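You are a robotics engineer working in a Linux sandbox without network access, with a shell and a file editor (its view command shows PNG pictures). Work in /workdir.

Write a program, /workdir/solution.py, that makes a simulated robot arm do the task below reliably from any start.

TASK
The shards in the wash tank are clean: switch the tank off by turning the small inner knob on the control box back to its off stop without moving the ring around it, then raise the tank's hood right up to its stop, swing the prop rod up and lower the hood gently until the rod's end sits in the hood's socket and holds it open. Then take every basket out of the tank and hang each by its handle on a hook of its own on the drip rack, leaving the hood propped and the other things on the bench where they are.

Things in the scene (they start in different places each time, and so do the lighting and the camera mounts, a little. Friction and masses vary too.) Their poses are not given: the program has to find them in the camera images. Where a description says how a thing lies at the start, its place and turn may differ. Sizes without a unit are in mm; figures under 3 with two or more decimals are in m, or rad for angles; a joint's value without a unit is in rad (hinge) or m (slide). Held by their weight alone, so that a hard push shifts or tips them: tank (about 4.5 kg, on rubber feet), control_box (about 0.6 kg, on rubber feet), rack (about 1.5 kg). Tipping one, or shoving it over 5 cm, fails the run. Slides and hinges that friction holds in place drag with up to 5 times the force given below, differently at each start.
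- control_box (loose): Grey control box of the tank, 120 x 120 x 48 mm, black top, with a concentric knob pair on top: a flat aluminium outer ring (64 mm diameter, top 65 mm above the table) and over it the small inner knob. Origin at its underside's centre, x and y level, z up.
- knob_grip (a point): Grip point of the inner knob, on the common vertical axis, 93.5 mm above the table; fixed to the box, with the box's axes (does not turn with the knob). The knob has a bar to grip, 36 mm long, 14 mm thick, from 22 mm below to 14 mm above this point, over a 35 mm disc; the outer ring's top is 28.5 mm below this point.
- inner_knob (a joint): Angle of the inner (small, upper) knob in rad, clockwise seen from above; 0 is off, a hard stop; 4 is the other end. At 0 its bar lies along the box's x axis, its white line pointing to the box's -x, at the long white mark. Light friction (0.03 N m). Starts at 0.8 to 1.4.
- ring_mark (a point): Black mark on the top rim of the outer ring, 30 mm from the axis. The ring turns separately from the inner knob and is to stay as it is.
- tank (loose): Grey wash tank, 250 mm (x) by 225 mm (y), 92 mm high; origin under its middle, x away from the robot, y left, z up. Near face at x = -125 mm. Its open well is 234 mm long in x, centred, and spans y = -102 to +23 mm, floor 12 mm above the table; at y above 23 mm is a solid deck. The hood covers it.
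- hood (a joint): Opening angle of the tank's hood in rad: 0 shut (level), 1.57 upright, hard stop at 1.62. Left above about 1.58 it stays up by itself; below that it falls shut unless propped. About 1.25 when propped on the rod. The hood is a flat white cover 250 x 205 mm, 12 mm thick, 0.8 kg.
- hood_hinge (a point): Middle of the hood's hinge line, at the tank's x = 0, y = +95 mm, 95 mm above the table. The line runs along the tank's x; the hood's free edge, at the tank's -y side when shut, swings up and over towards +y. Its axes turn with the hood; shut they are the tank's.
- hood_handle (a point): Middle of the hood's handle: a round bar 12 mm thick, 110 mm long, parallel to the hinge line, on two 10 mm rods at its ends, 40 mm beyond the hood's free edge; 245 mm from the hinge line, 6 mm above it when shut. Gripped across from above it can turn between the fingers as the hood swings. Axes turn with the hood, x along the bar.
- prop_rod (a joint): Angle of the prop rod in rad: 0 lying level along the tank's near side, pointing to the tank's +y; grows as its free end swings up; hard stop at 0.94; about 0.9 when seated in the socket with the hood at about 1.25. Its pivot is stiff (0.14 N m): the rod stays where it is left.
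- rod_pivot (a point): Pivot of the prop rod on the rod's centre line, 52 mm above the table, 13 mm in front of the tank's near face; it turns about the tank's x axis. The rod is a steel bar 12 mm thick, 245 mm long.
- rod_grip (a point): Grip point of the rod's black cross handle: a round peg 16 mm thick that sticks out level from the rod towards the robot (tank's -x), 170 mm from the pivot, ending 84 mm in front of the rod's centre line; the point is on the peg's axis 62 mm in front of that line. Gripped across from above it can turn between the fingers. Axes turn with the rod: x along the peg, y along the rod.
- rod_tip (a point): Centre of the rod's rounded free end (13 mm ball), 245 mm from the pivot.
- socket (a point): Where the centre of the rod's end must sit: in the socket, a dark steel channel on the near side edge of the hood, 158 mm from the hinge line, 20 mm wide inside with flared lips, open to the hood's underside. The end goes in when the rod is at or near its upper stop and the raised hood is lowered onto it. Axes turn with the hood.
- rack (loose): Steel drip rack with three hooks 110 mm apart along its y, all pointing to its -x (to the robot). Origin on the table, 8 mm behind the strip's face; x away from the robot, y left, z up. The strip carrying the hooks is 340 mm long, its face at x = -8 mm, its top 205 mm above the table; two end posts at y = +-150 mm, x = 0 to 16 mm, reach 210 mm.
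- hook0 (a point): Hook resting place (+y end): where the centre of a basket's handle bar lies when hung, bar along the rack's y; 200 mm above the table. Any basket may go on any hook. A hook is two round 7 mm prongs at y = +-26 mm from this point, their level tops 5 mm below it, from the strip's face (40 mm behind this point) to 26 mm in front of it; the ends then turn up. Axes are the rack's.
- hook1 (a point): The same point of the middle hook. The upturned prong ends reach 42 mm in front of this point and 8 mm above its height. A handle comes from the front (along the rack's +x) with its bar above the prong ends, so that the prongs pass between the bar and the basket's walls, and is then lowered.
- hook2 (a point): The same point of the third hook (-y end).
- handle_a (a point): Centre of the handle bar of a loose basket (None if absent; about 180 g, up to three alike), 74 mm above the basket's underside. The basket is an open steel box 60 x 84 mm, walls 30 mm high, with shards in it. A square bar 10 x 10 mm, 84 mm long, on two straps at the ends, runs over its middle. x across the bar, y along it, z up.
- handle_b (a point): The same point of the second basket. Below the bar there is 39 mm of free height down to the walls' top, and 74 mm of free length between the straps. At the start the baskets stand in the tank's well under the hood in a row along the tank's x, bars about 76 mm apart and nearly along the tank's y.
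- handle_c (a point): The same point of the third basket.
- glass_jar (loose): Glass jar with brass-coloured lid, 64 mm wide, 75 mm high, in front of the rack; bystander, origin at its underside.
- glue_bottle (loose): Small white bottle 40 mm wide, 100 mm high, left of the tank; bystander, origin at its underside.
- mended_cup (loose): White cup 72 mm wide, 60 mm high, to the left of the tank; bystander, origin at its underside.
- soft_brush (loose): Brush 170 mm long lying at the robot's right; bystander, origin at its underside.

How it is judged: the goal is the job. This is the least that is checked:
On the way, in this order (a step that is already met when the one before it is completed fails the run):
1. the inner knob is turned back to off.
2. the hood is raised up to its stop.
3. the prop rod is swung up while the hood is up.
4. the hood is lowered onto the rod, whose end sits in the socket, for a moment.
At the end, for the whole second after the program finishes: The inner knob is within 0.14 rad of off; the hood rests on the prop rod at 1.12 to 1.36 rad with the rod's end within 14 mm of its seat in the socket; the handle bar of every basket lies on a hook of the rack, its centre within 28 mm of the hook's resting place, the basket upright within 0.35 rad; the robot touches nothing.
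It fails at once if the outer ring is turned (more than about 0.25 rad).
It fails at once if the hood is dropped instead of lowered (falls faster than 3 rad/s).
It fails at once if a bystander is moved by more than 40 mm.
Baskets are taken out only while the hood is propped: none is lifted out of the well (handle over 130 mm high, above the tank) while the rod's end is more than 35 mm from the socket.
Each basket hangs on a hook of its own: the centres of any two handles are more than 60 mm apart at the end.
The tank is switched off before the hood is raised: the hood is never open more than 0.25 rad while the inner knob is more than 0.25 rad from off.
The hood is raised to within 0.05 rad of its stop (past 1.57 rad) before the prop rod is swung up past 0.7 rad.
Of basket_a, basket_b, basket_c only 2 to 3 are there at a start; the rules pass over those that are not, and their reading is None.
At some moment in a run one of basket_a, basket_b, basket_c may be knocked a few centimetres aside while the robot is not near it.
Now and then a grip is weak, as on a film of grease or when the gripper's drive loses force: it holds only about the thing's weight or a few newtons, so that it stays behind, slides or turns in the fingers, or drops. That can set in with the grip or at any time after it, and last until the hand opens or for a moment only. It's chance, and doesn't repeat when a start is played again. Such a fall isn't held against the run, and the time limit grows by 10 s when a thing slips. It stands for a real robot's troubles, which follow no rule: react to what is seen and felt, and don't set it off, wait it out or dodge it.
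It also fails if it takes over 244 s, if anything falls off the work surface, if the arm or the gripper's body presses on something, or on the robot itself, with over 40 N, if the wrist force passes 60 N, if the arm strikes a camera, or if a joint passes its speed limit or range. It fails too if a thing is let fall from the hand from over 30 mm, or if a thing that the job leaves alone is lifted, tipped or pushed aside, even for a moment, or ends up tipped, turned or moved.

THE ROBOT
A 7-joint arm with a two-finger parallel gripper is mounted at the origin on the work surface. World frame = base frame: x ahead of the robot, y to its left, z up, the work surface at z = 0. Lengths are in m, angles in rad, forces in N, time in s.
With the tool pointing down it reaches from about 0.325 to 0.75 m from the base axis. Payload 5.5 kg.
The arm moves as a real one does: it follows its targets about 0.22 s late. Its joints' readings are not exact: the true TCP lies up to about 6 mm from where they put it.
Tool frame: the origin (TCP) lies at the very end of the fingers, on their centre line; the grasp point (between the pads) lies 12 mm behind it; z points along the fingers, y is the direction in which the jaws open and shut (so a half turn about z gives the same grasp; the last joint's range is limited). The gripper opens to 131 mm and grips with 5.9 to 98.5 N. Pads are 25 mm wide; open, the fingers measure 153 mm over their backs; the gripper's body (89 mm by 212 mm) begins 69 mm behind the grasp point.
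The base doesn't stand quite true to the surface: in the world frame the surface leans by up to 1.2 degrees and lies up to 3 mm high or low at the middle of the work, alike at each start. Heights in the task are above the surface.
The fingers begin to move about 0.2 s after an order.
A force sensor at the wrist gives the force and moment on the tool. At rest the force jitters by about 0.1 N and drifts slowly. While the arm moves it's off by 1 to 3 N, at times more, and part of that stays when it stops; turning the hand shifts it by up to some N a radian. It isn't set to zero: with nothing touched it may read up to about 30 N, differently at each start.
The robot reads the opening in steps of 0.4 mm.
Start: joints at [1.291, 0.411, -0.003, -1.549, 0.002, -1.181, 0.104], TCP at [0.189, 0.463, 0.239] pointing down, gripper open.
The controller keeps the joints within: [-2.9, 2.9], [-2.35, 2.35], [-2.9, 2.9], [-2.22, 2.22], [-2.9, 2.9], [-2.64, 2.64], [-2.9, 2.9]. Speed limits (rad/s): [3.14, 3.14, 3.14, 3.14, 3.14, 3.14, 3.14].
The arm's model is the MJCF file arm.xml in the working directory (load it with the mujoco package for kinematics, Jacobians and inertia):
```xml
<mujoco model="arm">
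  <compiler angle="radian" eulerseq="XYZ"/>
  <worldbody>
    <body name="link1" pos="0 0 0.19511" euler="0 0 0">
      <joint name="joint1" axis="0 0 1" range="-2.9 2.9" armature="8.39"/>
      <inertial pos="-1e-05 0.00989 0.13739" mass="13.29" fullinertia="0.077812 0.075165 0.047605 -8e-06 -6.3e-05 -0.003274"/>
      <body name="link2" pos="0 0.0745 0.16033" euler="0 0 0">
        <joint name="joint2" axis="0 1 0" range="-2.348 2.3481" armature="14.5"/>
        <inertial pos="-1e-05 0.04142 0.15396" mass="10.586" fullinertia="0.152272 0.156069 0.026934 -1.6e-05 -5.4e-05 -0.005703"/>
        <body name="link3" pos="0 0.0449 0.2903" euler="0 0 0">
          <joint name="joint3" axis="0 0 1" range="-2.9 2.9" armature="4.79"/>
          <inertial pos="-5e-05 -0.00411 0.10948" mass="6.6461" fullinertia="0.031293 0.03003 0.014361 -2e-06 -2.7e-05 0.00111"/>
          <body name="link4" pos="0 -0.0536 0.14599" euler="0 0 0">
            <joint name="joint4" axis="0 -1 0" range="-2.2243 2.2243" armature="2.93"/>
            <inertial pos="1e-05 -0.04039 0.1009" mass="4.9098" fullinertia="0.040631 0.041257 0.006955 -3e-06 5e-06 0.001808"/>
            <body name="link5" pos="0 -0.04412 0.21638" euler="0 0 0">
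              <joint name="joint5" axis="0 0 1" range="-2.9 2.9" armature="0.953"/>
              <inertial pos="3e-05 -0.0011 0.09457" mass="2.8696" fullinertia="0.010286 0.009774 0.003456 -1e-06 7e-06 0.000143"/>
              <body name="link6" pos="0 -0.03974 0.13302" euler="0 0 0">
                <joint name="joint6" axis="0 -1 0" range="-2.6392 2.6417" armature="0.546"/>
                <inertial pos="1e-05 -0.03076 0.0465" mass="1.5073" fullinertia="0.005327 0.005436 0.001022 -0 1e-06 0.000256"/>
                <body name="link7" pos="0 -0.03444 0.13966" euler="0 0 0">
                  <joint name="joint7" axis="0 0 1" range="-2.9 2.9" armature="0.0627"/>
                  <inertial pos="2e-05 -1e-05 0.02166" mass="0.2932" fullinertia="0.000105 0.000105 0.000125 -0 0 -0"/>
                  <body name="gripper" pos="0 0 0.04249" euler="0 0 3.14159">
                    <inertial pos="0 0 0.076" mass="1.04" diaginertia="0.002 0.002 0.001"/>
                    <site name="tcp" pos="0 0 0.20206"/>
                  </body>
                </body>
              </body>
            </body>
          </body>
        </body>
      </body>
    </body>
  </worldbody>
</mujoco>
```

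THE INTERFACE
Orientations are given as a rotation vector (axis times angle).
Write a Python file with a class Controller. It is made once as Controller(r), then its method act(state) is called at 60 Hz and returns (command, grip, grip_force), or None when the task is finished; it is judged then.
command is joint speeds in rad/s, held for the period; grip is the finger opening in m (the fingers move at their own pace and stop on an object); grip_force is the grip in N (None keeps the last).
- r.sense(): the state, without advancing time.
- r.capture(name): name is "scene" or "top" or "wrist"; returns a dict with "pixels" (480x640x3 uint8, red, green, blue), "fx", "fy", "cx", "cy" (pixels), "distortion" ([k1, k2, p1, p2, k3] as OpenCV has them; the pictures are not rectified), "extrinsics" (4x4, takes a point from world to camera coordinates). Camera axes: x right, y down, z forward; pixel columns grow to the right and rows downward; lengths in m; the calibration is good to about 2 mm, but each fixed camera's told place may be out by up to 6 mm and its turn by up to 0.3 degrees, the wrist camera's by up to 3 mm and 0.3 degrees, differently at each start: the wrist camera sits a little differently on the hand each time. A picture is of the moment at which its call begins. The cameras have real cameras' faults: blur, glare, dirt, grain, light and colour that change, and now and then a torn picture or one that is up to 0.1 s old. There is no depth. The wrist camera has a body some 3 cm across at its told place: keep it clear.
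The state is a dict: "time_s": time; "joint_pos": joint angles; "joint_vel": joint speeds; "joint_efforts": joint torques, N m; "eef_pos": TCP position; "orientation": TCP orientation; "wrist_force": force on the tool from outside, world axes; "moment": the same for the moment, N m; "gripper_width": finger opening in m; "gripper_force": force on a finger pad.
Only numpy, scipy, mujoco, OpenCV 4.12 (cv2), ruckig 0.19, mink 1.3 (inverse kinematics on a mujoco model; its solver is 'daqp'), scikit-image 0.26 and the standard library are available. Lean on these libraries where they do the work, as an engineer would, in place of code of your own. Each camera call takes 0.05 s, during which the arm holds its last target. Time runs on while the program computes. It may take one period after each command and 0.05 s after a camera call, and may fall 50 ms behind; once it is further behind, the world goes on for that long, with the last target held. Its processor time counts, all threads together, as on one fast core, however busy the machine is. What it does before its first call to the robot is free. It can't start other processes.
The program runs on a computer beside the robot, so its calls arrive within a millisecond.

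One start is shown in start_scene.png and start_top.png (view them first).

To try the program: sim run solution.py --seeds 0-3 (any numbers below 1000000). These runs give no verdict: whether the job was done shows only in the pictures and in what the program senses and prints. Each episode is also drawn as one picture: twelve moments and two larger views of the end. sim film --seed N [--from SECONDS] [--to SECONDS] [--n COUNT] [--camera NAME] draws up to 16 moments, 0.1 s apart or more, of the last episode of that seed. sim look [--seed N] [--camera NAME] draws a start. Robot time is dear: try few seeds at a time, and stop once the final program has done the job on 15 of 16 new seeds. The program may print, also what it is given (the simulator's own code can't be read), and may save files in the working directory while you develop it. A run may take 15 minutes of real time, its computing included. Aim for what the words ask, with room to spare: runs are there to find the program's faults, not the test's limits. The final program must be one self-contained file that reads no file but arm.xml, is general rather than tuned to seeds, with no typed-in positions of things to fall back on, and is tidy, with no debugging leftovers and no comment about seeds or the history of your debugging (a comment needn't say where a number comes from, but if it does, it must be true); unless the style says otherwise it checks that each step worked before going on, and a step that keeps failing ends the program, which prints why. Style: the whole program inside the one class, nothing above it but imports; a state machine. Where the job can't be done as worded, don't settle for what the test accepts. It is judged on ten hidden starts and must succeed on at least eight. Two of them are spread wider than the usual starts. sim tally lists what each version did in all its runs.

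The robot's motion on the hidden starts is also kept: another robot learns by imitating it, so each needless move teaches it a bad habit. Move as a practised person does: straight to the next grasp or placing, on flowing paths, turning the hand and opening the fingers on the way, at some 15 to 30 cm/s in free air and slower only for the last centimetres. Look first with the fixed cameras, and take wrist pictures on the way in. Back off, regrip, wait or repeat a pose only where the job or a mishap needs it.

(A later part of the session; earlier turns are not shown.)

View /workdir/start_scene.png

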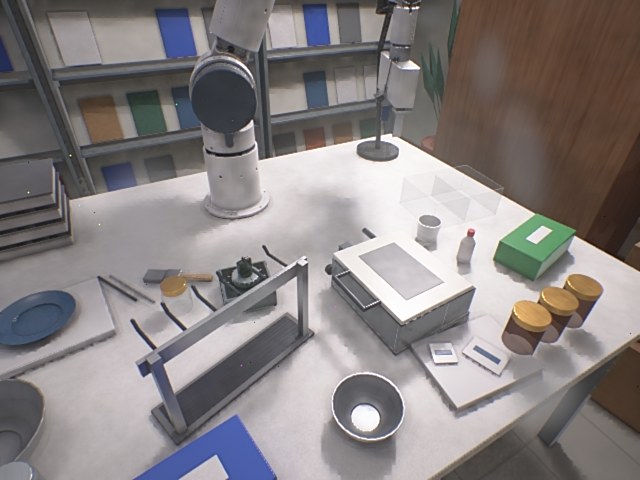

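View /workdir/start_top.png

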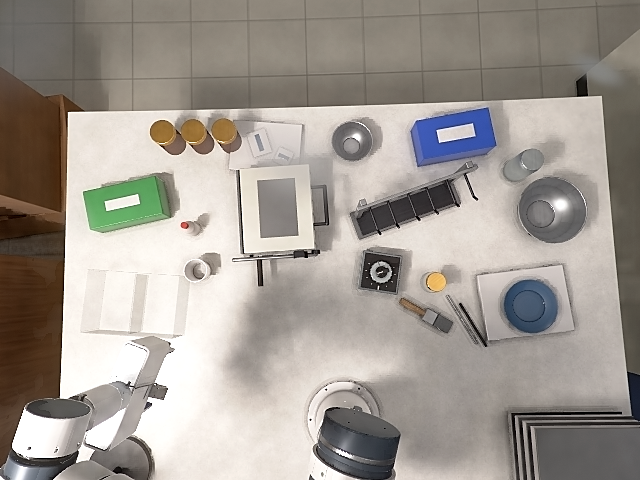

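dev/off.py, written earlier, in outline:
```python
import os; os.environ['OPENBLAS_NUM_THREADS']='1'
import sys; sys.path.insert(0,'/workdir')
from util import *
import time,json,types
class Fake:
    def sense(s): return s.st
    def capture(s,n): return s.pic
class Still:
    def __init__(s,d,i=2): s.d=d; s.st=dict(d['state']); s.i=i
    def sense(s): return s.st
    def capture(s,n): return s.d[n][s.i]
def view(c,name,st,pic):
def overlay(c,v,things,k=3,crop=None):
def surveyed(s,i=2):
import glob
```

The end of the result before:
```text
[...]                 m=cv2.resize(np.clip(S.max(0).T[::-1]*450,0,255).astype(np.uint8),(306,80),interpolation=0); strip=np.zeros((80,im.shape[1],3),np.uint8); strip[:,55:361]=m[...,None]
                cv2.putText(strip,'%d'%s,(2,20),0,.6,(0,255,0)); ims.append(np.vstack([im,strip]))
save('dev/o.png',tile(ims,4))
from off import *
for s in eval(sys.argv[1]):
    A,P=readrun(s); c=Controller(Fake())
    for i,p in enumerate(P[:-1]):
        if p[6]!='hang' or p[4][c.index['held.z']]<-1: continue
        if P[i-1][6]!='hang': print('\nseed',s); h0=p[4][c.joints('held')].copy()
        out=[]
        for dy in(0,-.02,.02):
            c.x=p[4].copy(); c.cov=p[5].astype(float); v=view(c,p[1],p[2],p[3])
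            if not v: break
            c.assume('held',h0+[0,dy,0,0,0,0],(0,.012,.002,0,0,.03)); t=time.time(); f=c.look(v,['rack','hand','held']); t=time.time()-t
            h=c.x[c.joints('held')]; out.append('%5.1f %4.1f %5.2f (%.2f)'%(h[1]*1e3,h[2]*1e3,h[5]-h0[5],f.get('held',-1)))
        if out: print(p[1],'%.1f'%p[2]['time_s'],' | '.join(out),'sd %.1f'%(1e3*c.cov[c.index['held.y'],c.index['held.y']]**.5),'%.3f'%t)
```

```bash
cd /workdir/dev && cat util.py plot.py t3.py; python t7.py "[0,1,2,3]"
```

View /workdir/dev/o.png

```text
import numpy as np, cv2, pickle
def load(s): return pickle.load(open(f'/workdir/dev/data/s{s}.pkl','rb'))
def proj(c,P):
    P=np.asarray(P,float); sh=P.shape[:-1]
    E=c['extrinsics']; K=np.array([[c['fx'],0,c['cx']],[0,c['fy'],c['cy']],[0,0,1]])
    Q=P.reshape(-1,3)@E[:3,:3].T+E[:3,3]
    x=Q[:,0]/Q[:,2];y=Q[:,1]/Q[:,2];k1,k2,p1,p2,k3=c['distortion'];r=x*x+y*y
    g=1+r*(k1+r*(k2+r*k3))
    return np.stack([c['fx']*(x*g+2*p1*x*y+p2*(r+2*x*x))+c['cx'],c['fy']*(y*g+p1*(r+2*y*y)+2*p2*x*y)+c['cy']],-1).reshape(*sh,2)
def ortho(c,z,x0,x1,y0,y1,res):
    xs=np.arange(x1,x0,-res);ys=np.arange(y1,y0,-res)
    X,Y=np.meshgrid(xs,ys,indexing='ij')
    uv=proj(c,np.stack([X,Y,np.full_like(X,z)],-1)).astype(np.float32)
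    return cv2.remap(c['pixels'],uv[...,0],uv[...,1],cv2.INTER_CUBIC)
def save(n,im): cv2.imwrite(n,im[...,::-1] if im.ndim==3 else im)
def tile(ims,n):
    ims=list(ims)
    while len(ims)%n: ims.append(np.zeros_like(ims[0]))
    return np.vstack([np.hstack(ims[i:i+n]) for i in range(0,len(ims),n)])
def grid(im,x1,y1,res,step=.02):
    im=im.copy()
    for x in np.arange(-1,1,step):
        r=int(round((x1-x)/res)); cv2.line(im,(0,r),(15,r),(255,0,0)); cv2.putText(im,'%d'%round(x*1000),(17,r+4),0,.35,(255,0,0))
    for y in np.arange(-1,1,step):
        r=int(round((y1-y)/res)); cv2.line(im,(r,0),(r,15),(255,0,0)); cv2.putText(im,'%d'%round(y*1000),(r-12,28),0,.35,(255,0,0))
    return im
from off import *
from scipy.spatial.transform import Rotation as Rot
A,P=readrun(sys.argv[1]); t0,t1=(map(float,sys.argv[2:4]) if len(sys.argv)>2 else (0,999))
A=[a for a in A if t0<=a[1]['time_s']<=t1]
T=np.array([a[1]['time_s'] for a in A]); g=lambda k: np.array([a[1][k] for a in A])
F=g('wrist_force'); F=F-F[0]; M=g('moment'); M=M-M[0]; X=g('eef_pos'); V=np.r_[0,np.linalg.norm(np.diff(X,axis=0),axis=1)/np.diff(T)]
rows=[('force',F,-30,30),('moment z',M[:,2:],-.6,.6),('speed',V[:,None],0,.4),('width mm, pad N',np.c_[g('gripper_width')*1000,g('gripper_force')],0,60),('give mm',np.array([a[5] for a in A])*1000,-6,6)]
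W,H=1900,230; im=np.full((H*len(rows),W,3),255,np.uint8); xs=(T-T[0])/(T[-1]-T[0])*(W-50)+45
for k,(n,Y,lo,hi) in enumerate(rows):
    f=lambda y: k*H+H-10-(np.clip(y,lo,hi)-lo)/(hi-lo)*(H-25)
    for y in np.linspace(lo,hi,7): cv2.line(im,(45,int(f(y))),(W,int(f(y))),(215,)*3); cv2.putText(im,'%.3g'%y,(0,int(f(y))),0,.4,(0,0,0))
    for c,y in zip([(220,0,0),(0,150,0),(0,0,220)],Y.T): cv2.polylines(im,[np.c_[xs,f(y)].astype(np.int32)],0,c,1,cv2.LINE_AA)
    cv2.putText(im,n,(60,k*H+25),0,.6,(0,0,0))
for t in np.arange(np.ceil(T[0]),T[-1],1 if T[-1]-T[0]<45 else 2): x=int(np.interp(t,T,xs)); cv2.line(im,(x,0),(x,len(im)),(225,)*3); cv2.putText(im,'%d'%t,(x,12),0,.4,(0,0,0))
save('dev/plot.png',im)
# dry run of the planner with a kinematic stand-in robot
import os; os.environ['OPENBLAS_NUM_THREADS']='1'
os.chdir('/workdir'); import sys; sys.path.insert(0,'/workdir')
from util import *
import solution,time
np.set_printoptions(precision=3,suppress=True,linewidth=220)
class R:
    def __init__(s,d): s.d=d; s.st=dict(d['state'])
    def sense(s): return s.st
    def capture(s,n): return s.d[n][2]
class C(solution.Controller):
    def follow(s,path,**k):
        t,a=s.timing(path,k.get('speed',.28),k.get('creep',.06),k.get('zone',.02))
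        err=0
        for p in path:
            for i in range(3): s.drive(p)
            err=max(err,np.linalg.norm(s.pose_at(s.target)[:3]-p[:3]))
        s.state=s.robot.st=dict(s.state,joint_pos=s.target)
        if 'watch' in k: print('  %s: len %.2f T %.1f gap %.3f err %.4f plan %.2f'%(s.step,a[-1],t[-1],s.clearance(path[::4],s.op).min(),err,s.tp),path[-1],'zmax %.2f'%path[:,2].max()); s.tp=0
        elif err>.001: print('ERR',err)
        return 'stop' if 'pliant' in k else None
        yield
    def route(s,a,b,o):
        t=time.time(); s.op=o; r=super().route(a,b,o); s.tp+=time.time()-t; return r
    def choose_stroke(s,*a):
        t=time.time(); r=super().choose_stroke(*a); s.tp=time.time()-t
        if r is not None: print('     stroke gap %.4f'%s.clearance(r,*a[2:])[0].min(),r[-1],end='')
        return r
    def wait(s,t): return; yield
    def release(s,t): return; yield
    def grip(s,w,*a):
        s.state=s.robot.st=dict(s.state,gripper_width=w); return True; yield
    def gauge(s,n,a):
        if s.step=='survey': return super().gauge(n,a)
        v={'raise hood':-1.62,'raise rod':.94,'prop hood':-1.25 if n=='hood' else .9}[s.step]; s.x[s.joints(n)]=v; return v
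    def glance(s,*a):
        return super().glance(*a) if s.step=='survey' else None
solution.print=lambda *a: print(*a) if isinstance(a[0],str) and ' s, ' in a[0] else None
for sd in eval(sys.argv[1]):
    r=R(load(sd)); c=C(r); c.tp=0; print(sd); c.act(r.st); print('  clarity',np.round(c.clarity,2))
```

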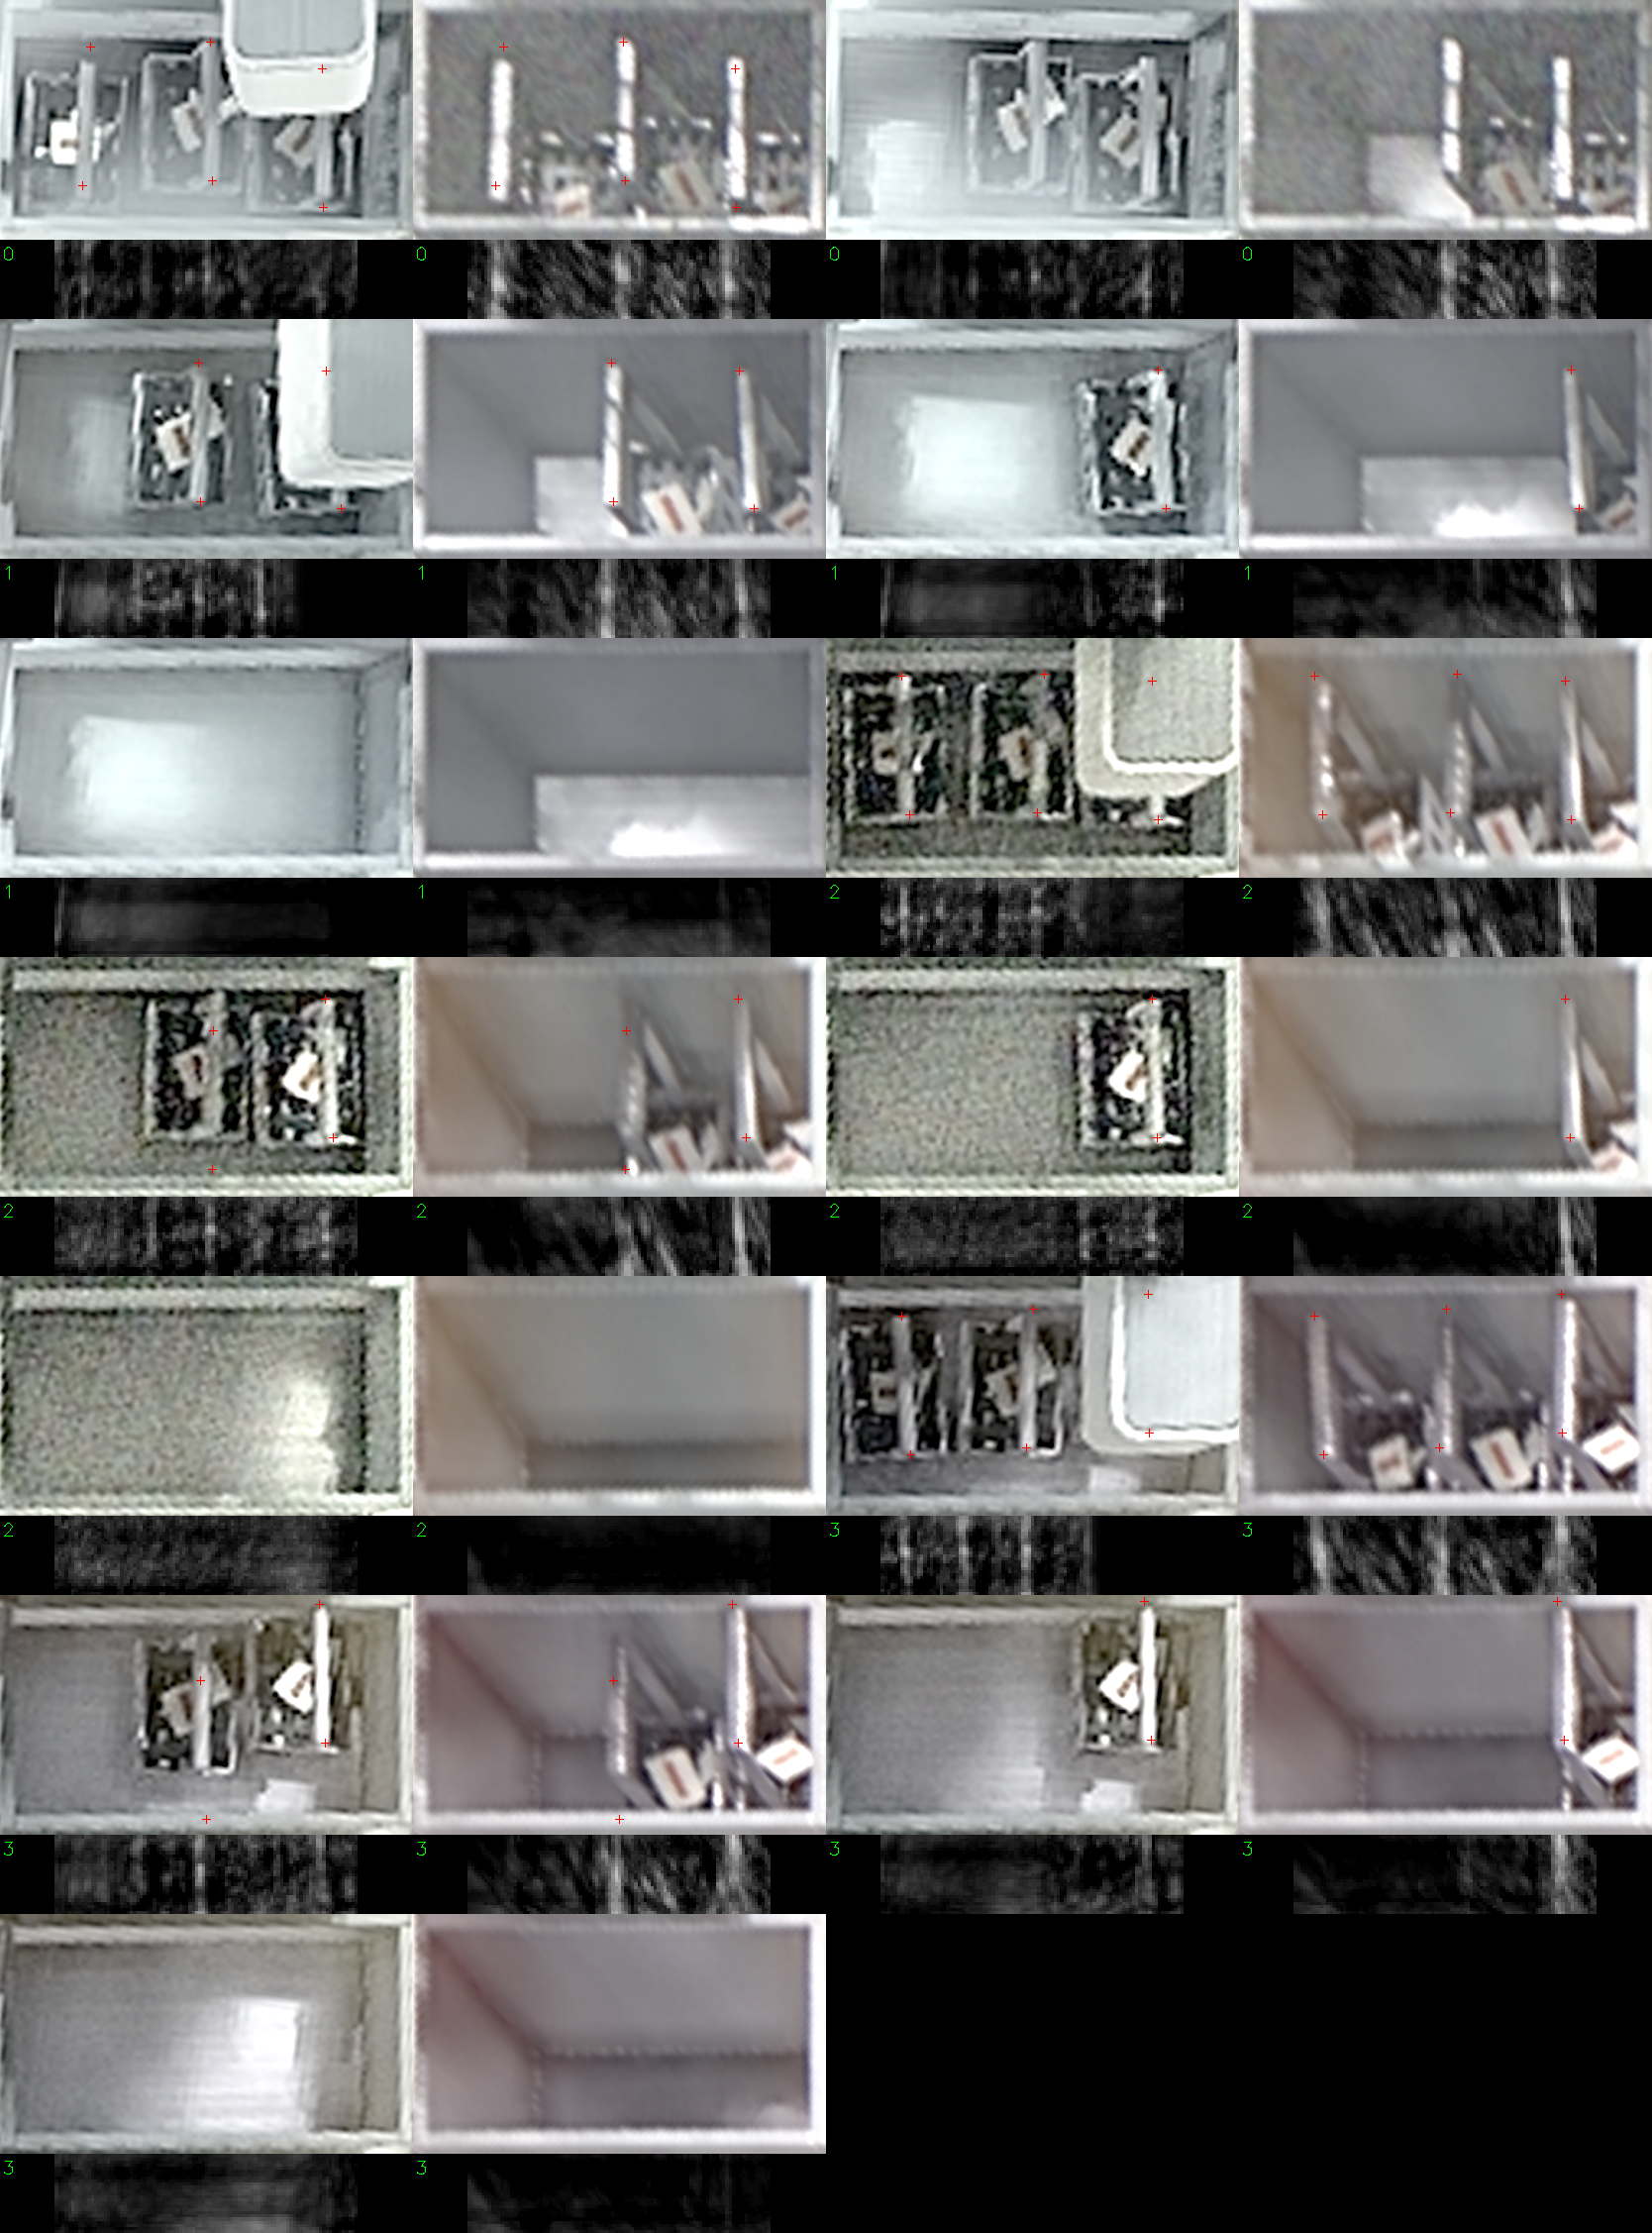

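```bash
cd /workdir/dev && cat > t10.py <<'E'
from off import *
ims=[]
for s in [0,2,3]:
    A,P=readrun(s); c=Controller(Fake())
    for i,p in enumerate(P):
        if p[6] in('pick',) and p[1]=='wrist' and len(ims)<30:
            im=p[3]['pixels']; im=np.clip(255*(im/max(1,np.percentile(im,99)))**.7,0,255).astype(np.uint8); im=cv2.resize(im,(400,300)); cv2.putText(im,'%d %d'%(s,i),(2,20),0,.6,(0,255,0)); ims.append(im)
save('dev/o.png',tile(ims,5))
E
python t10.py
```

View /workdir/dev/o.png

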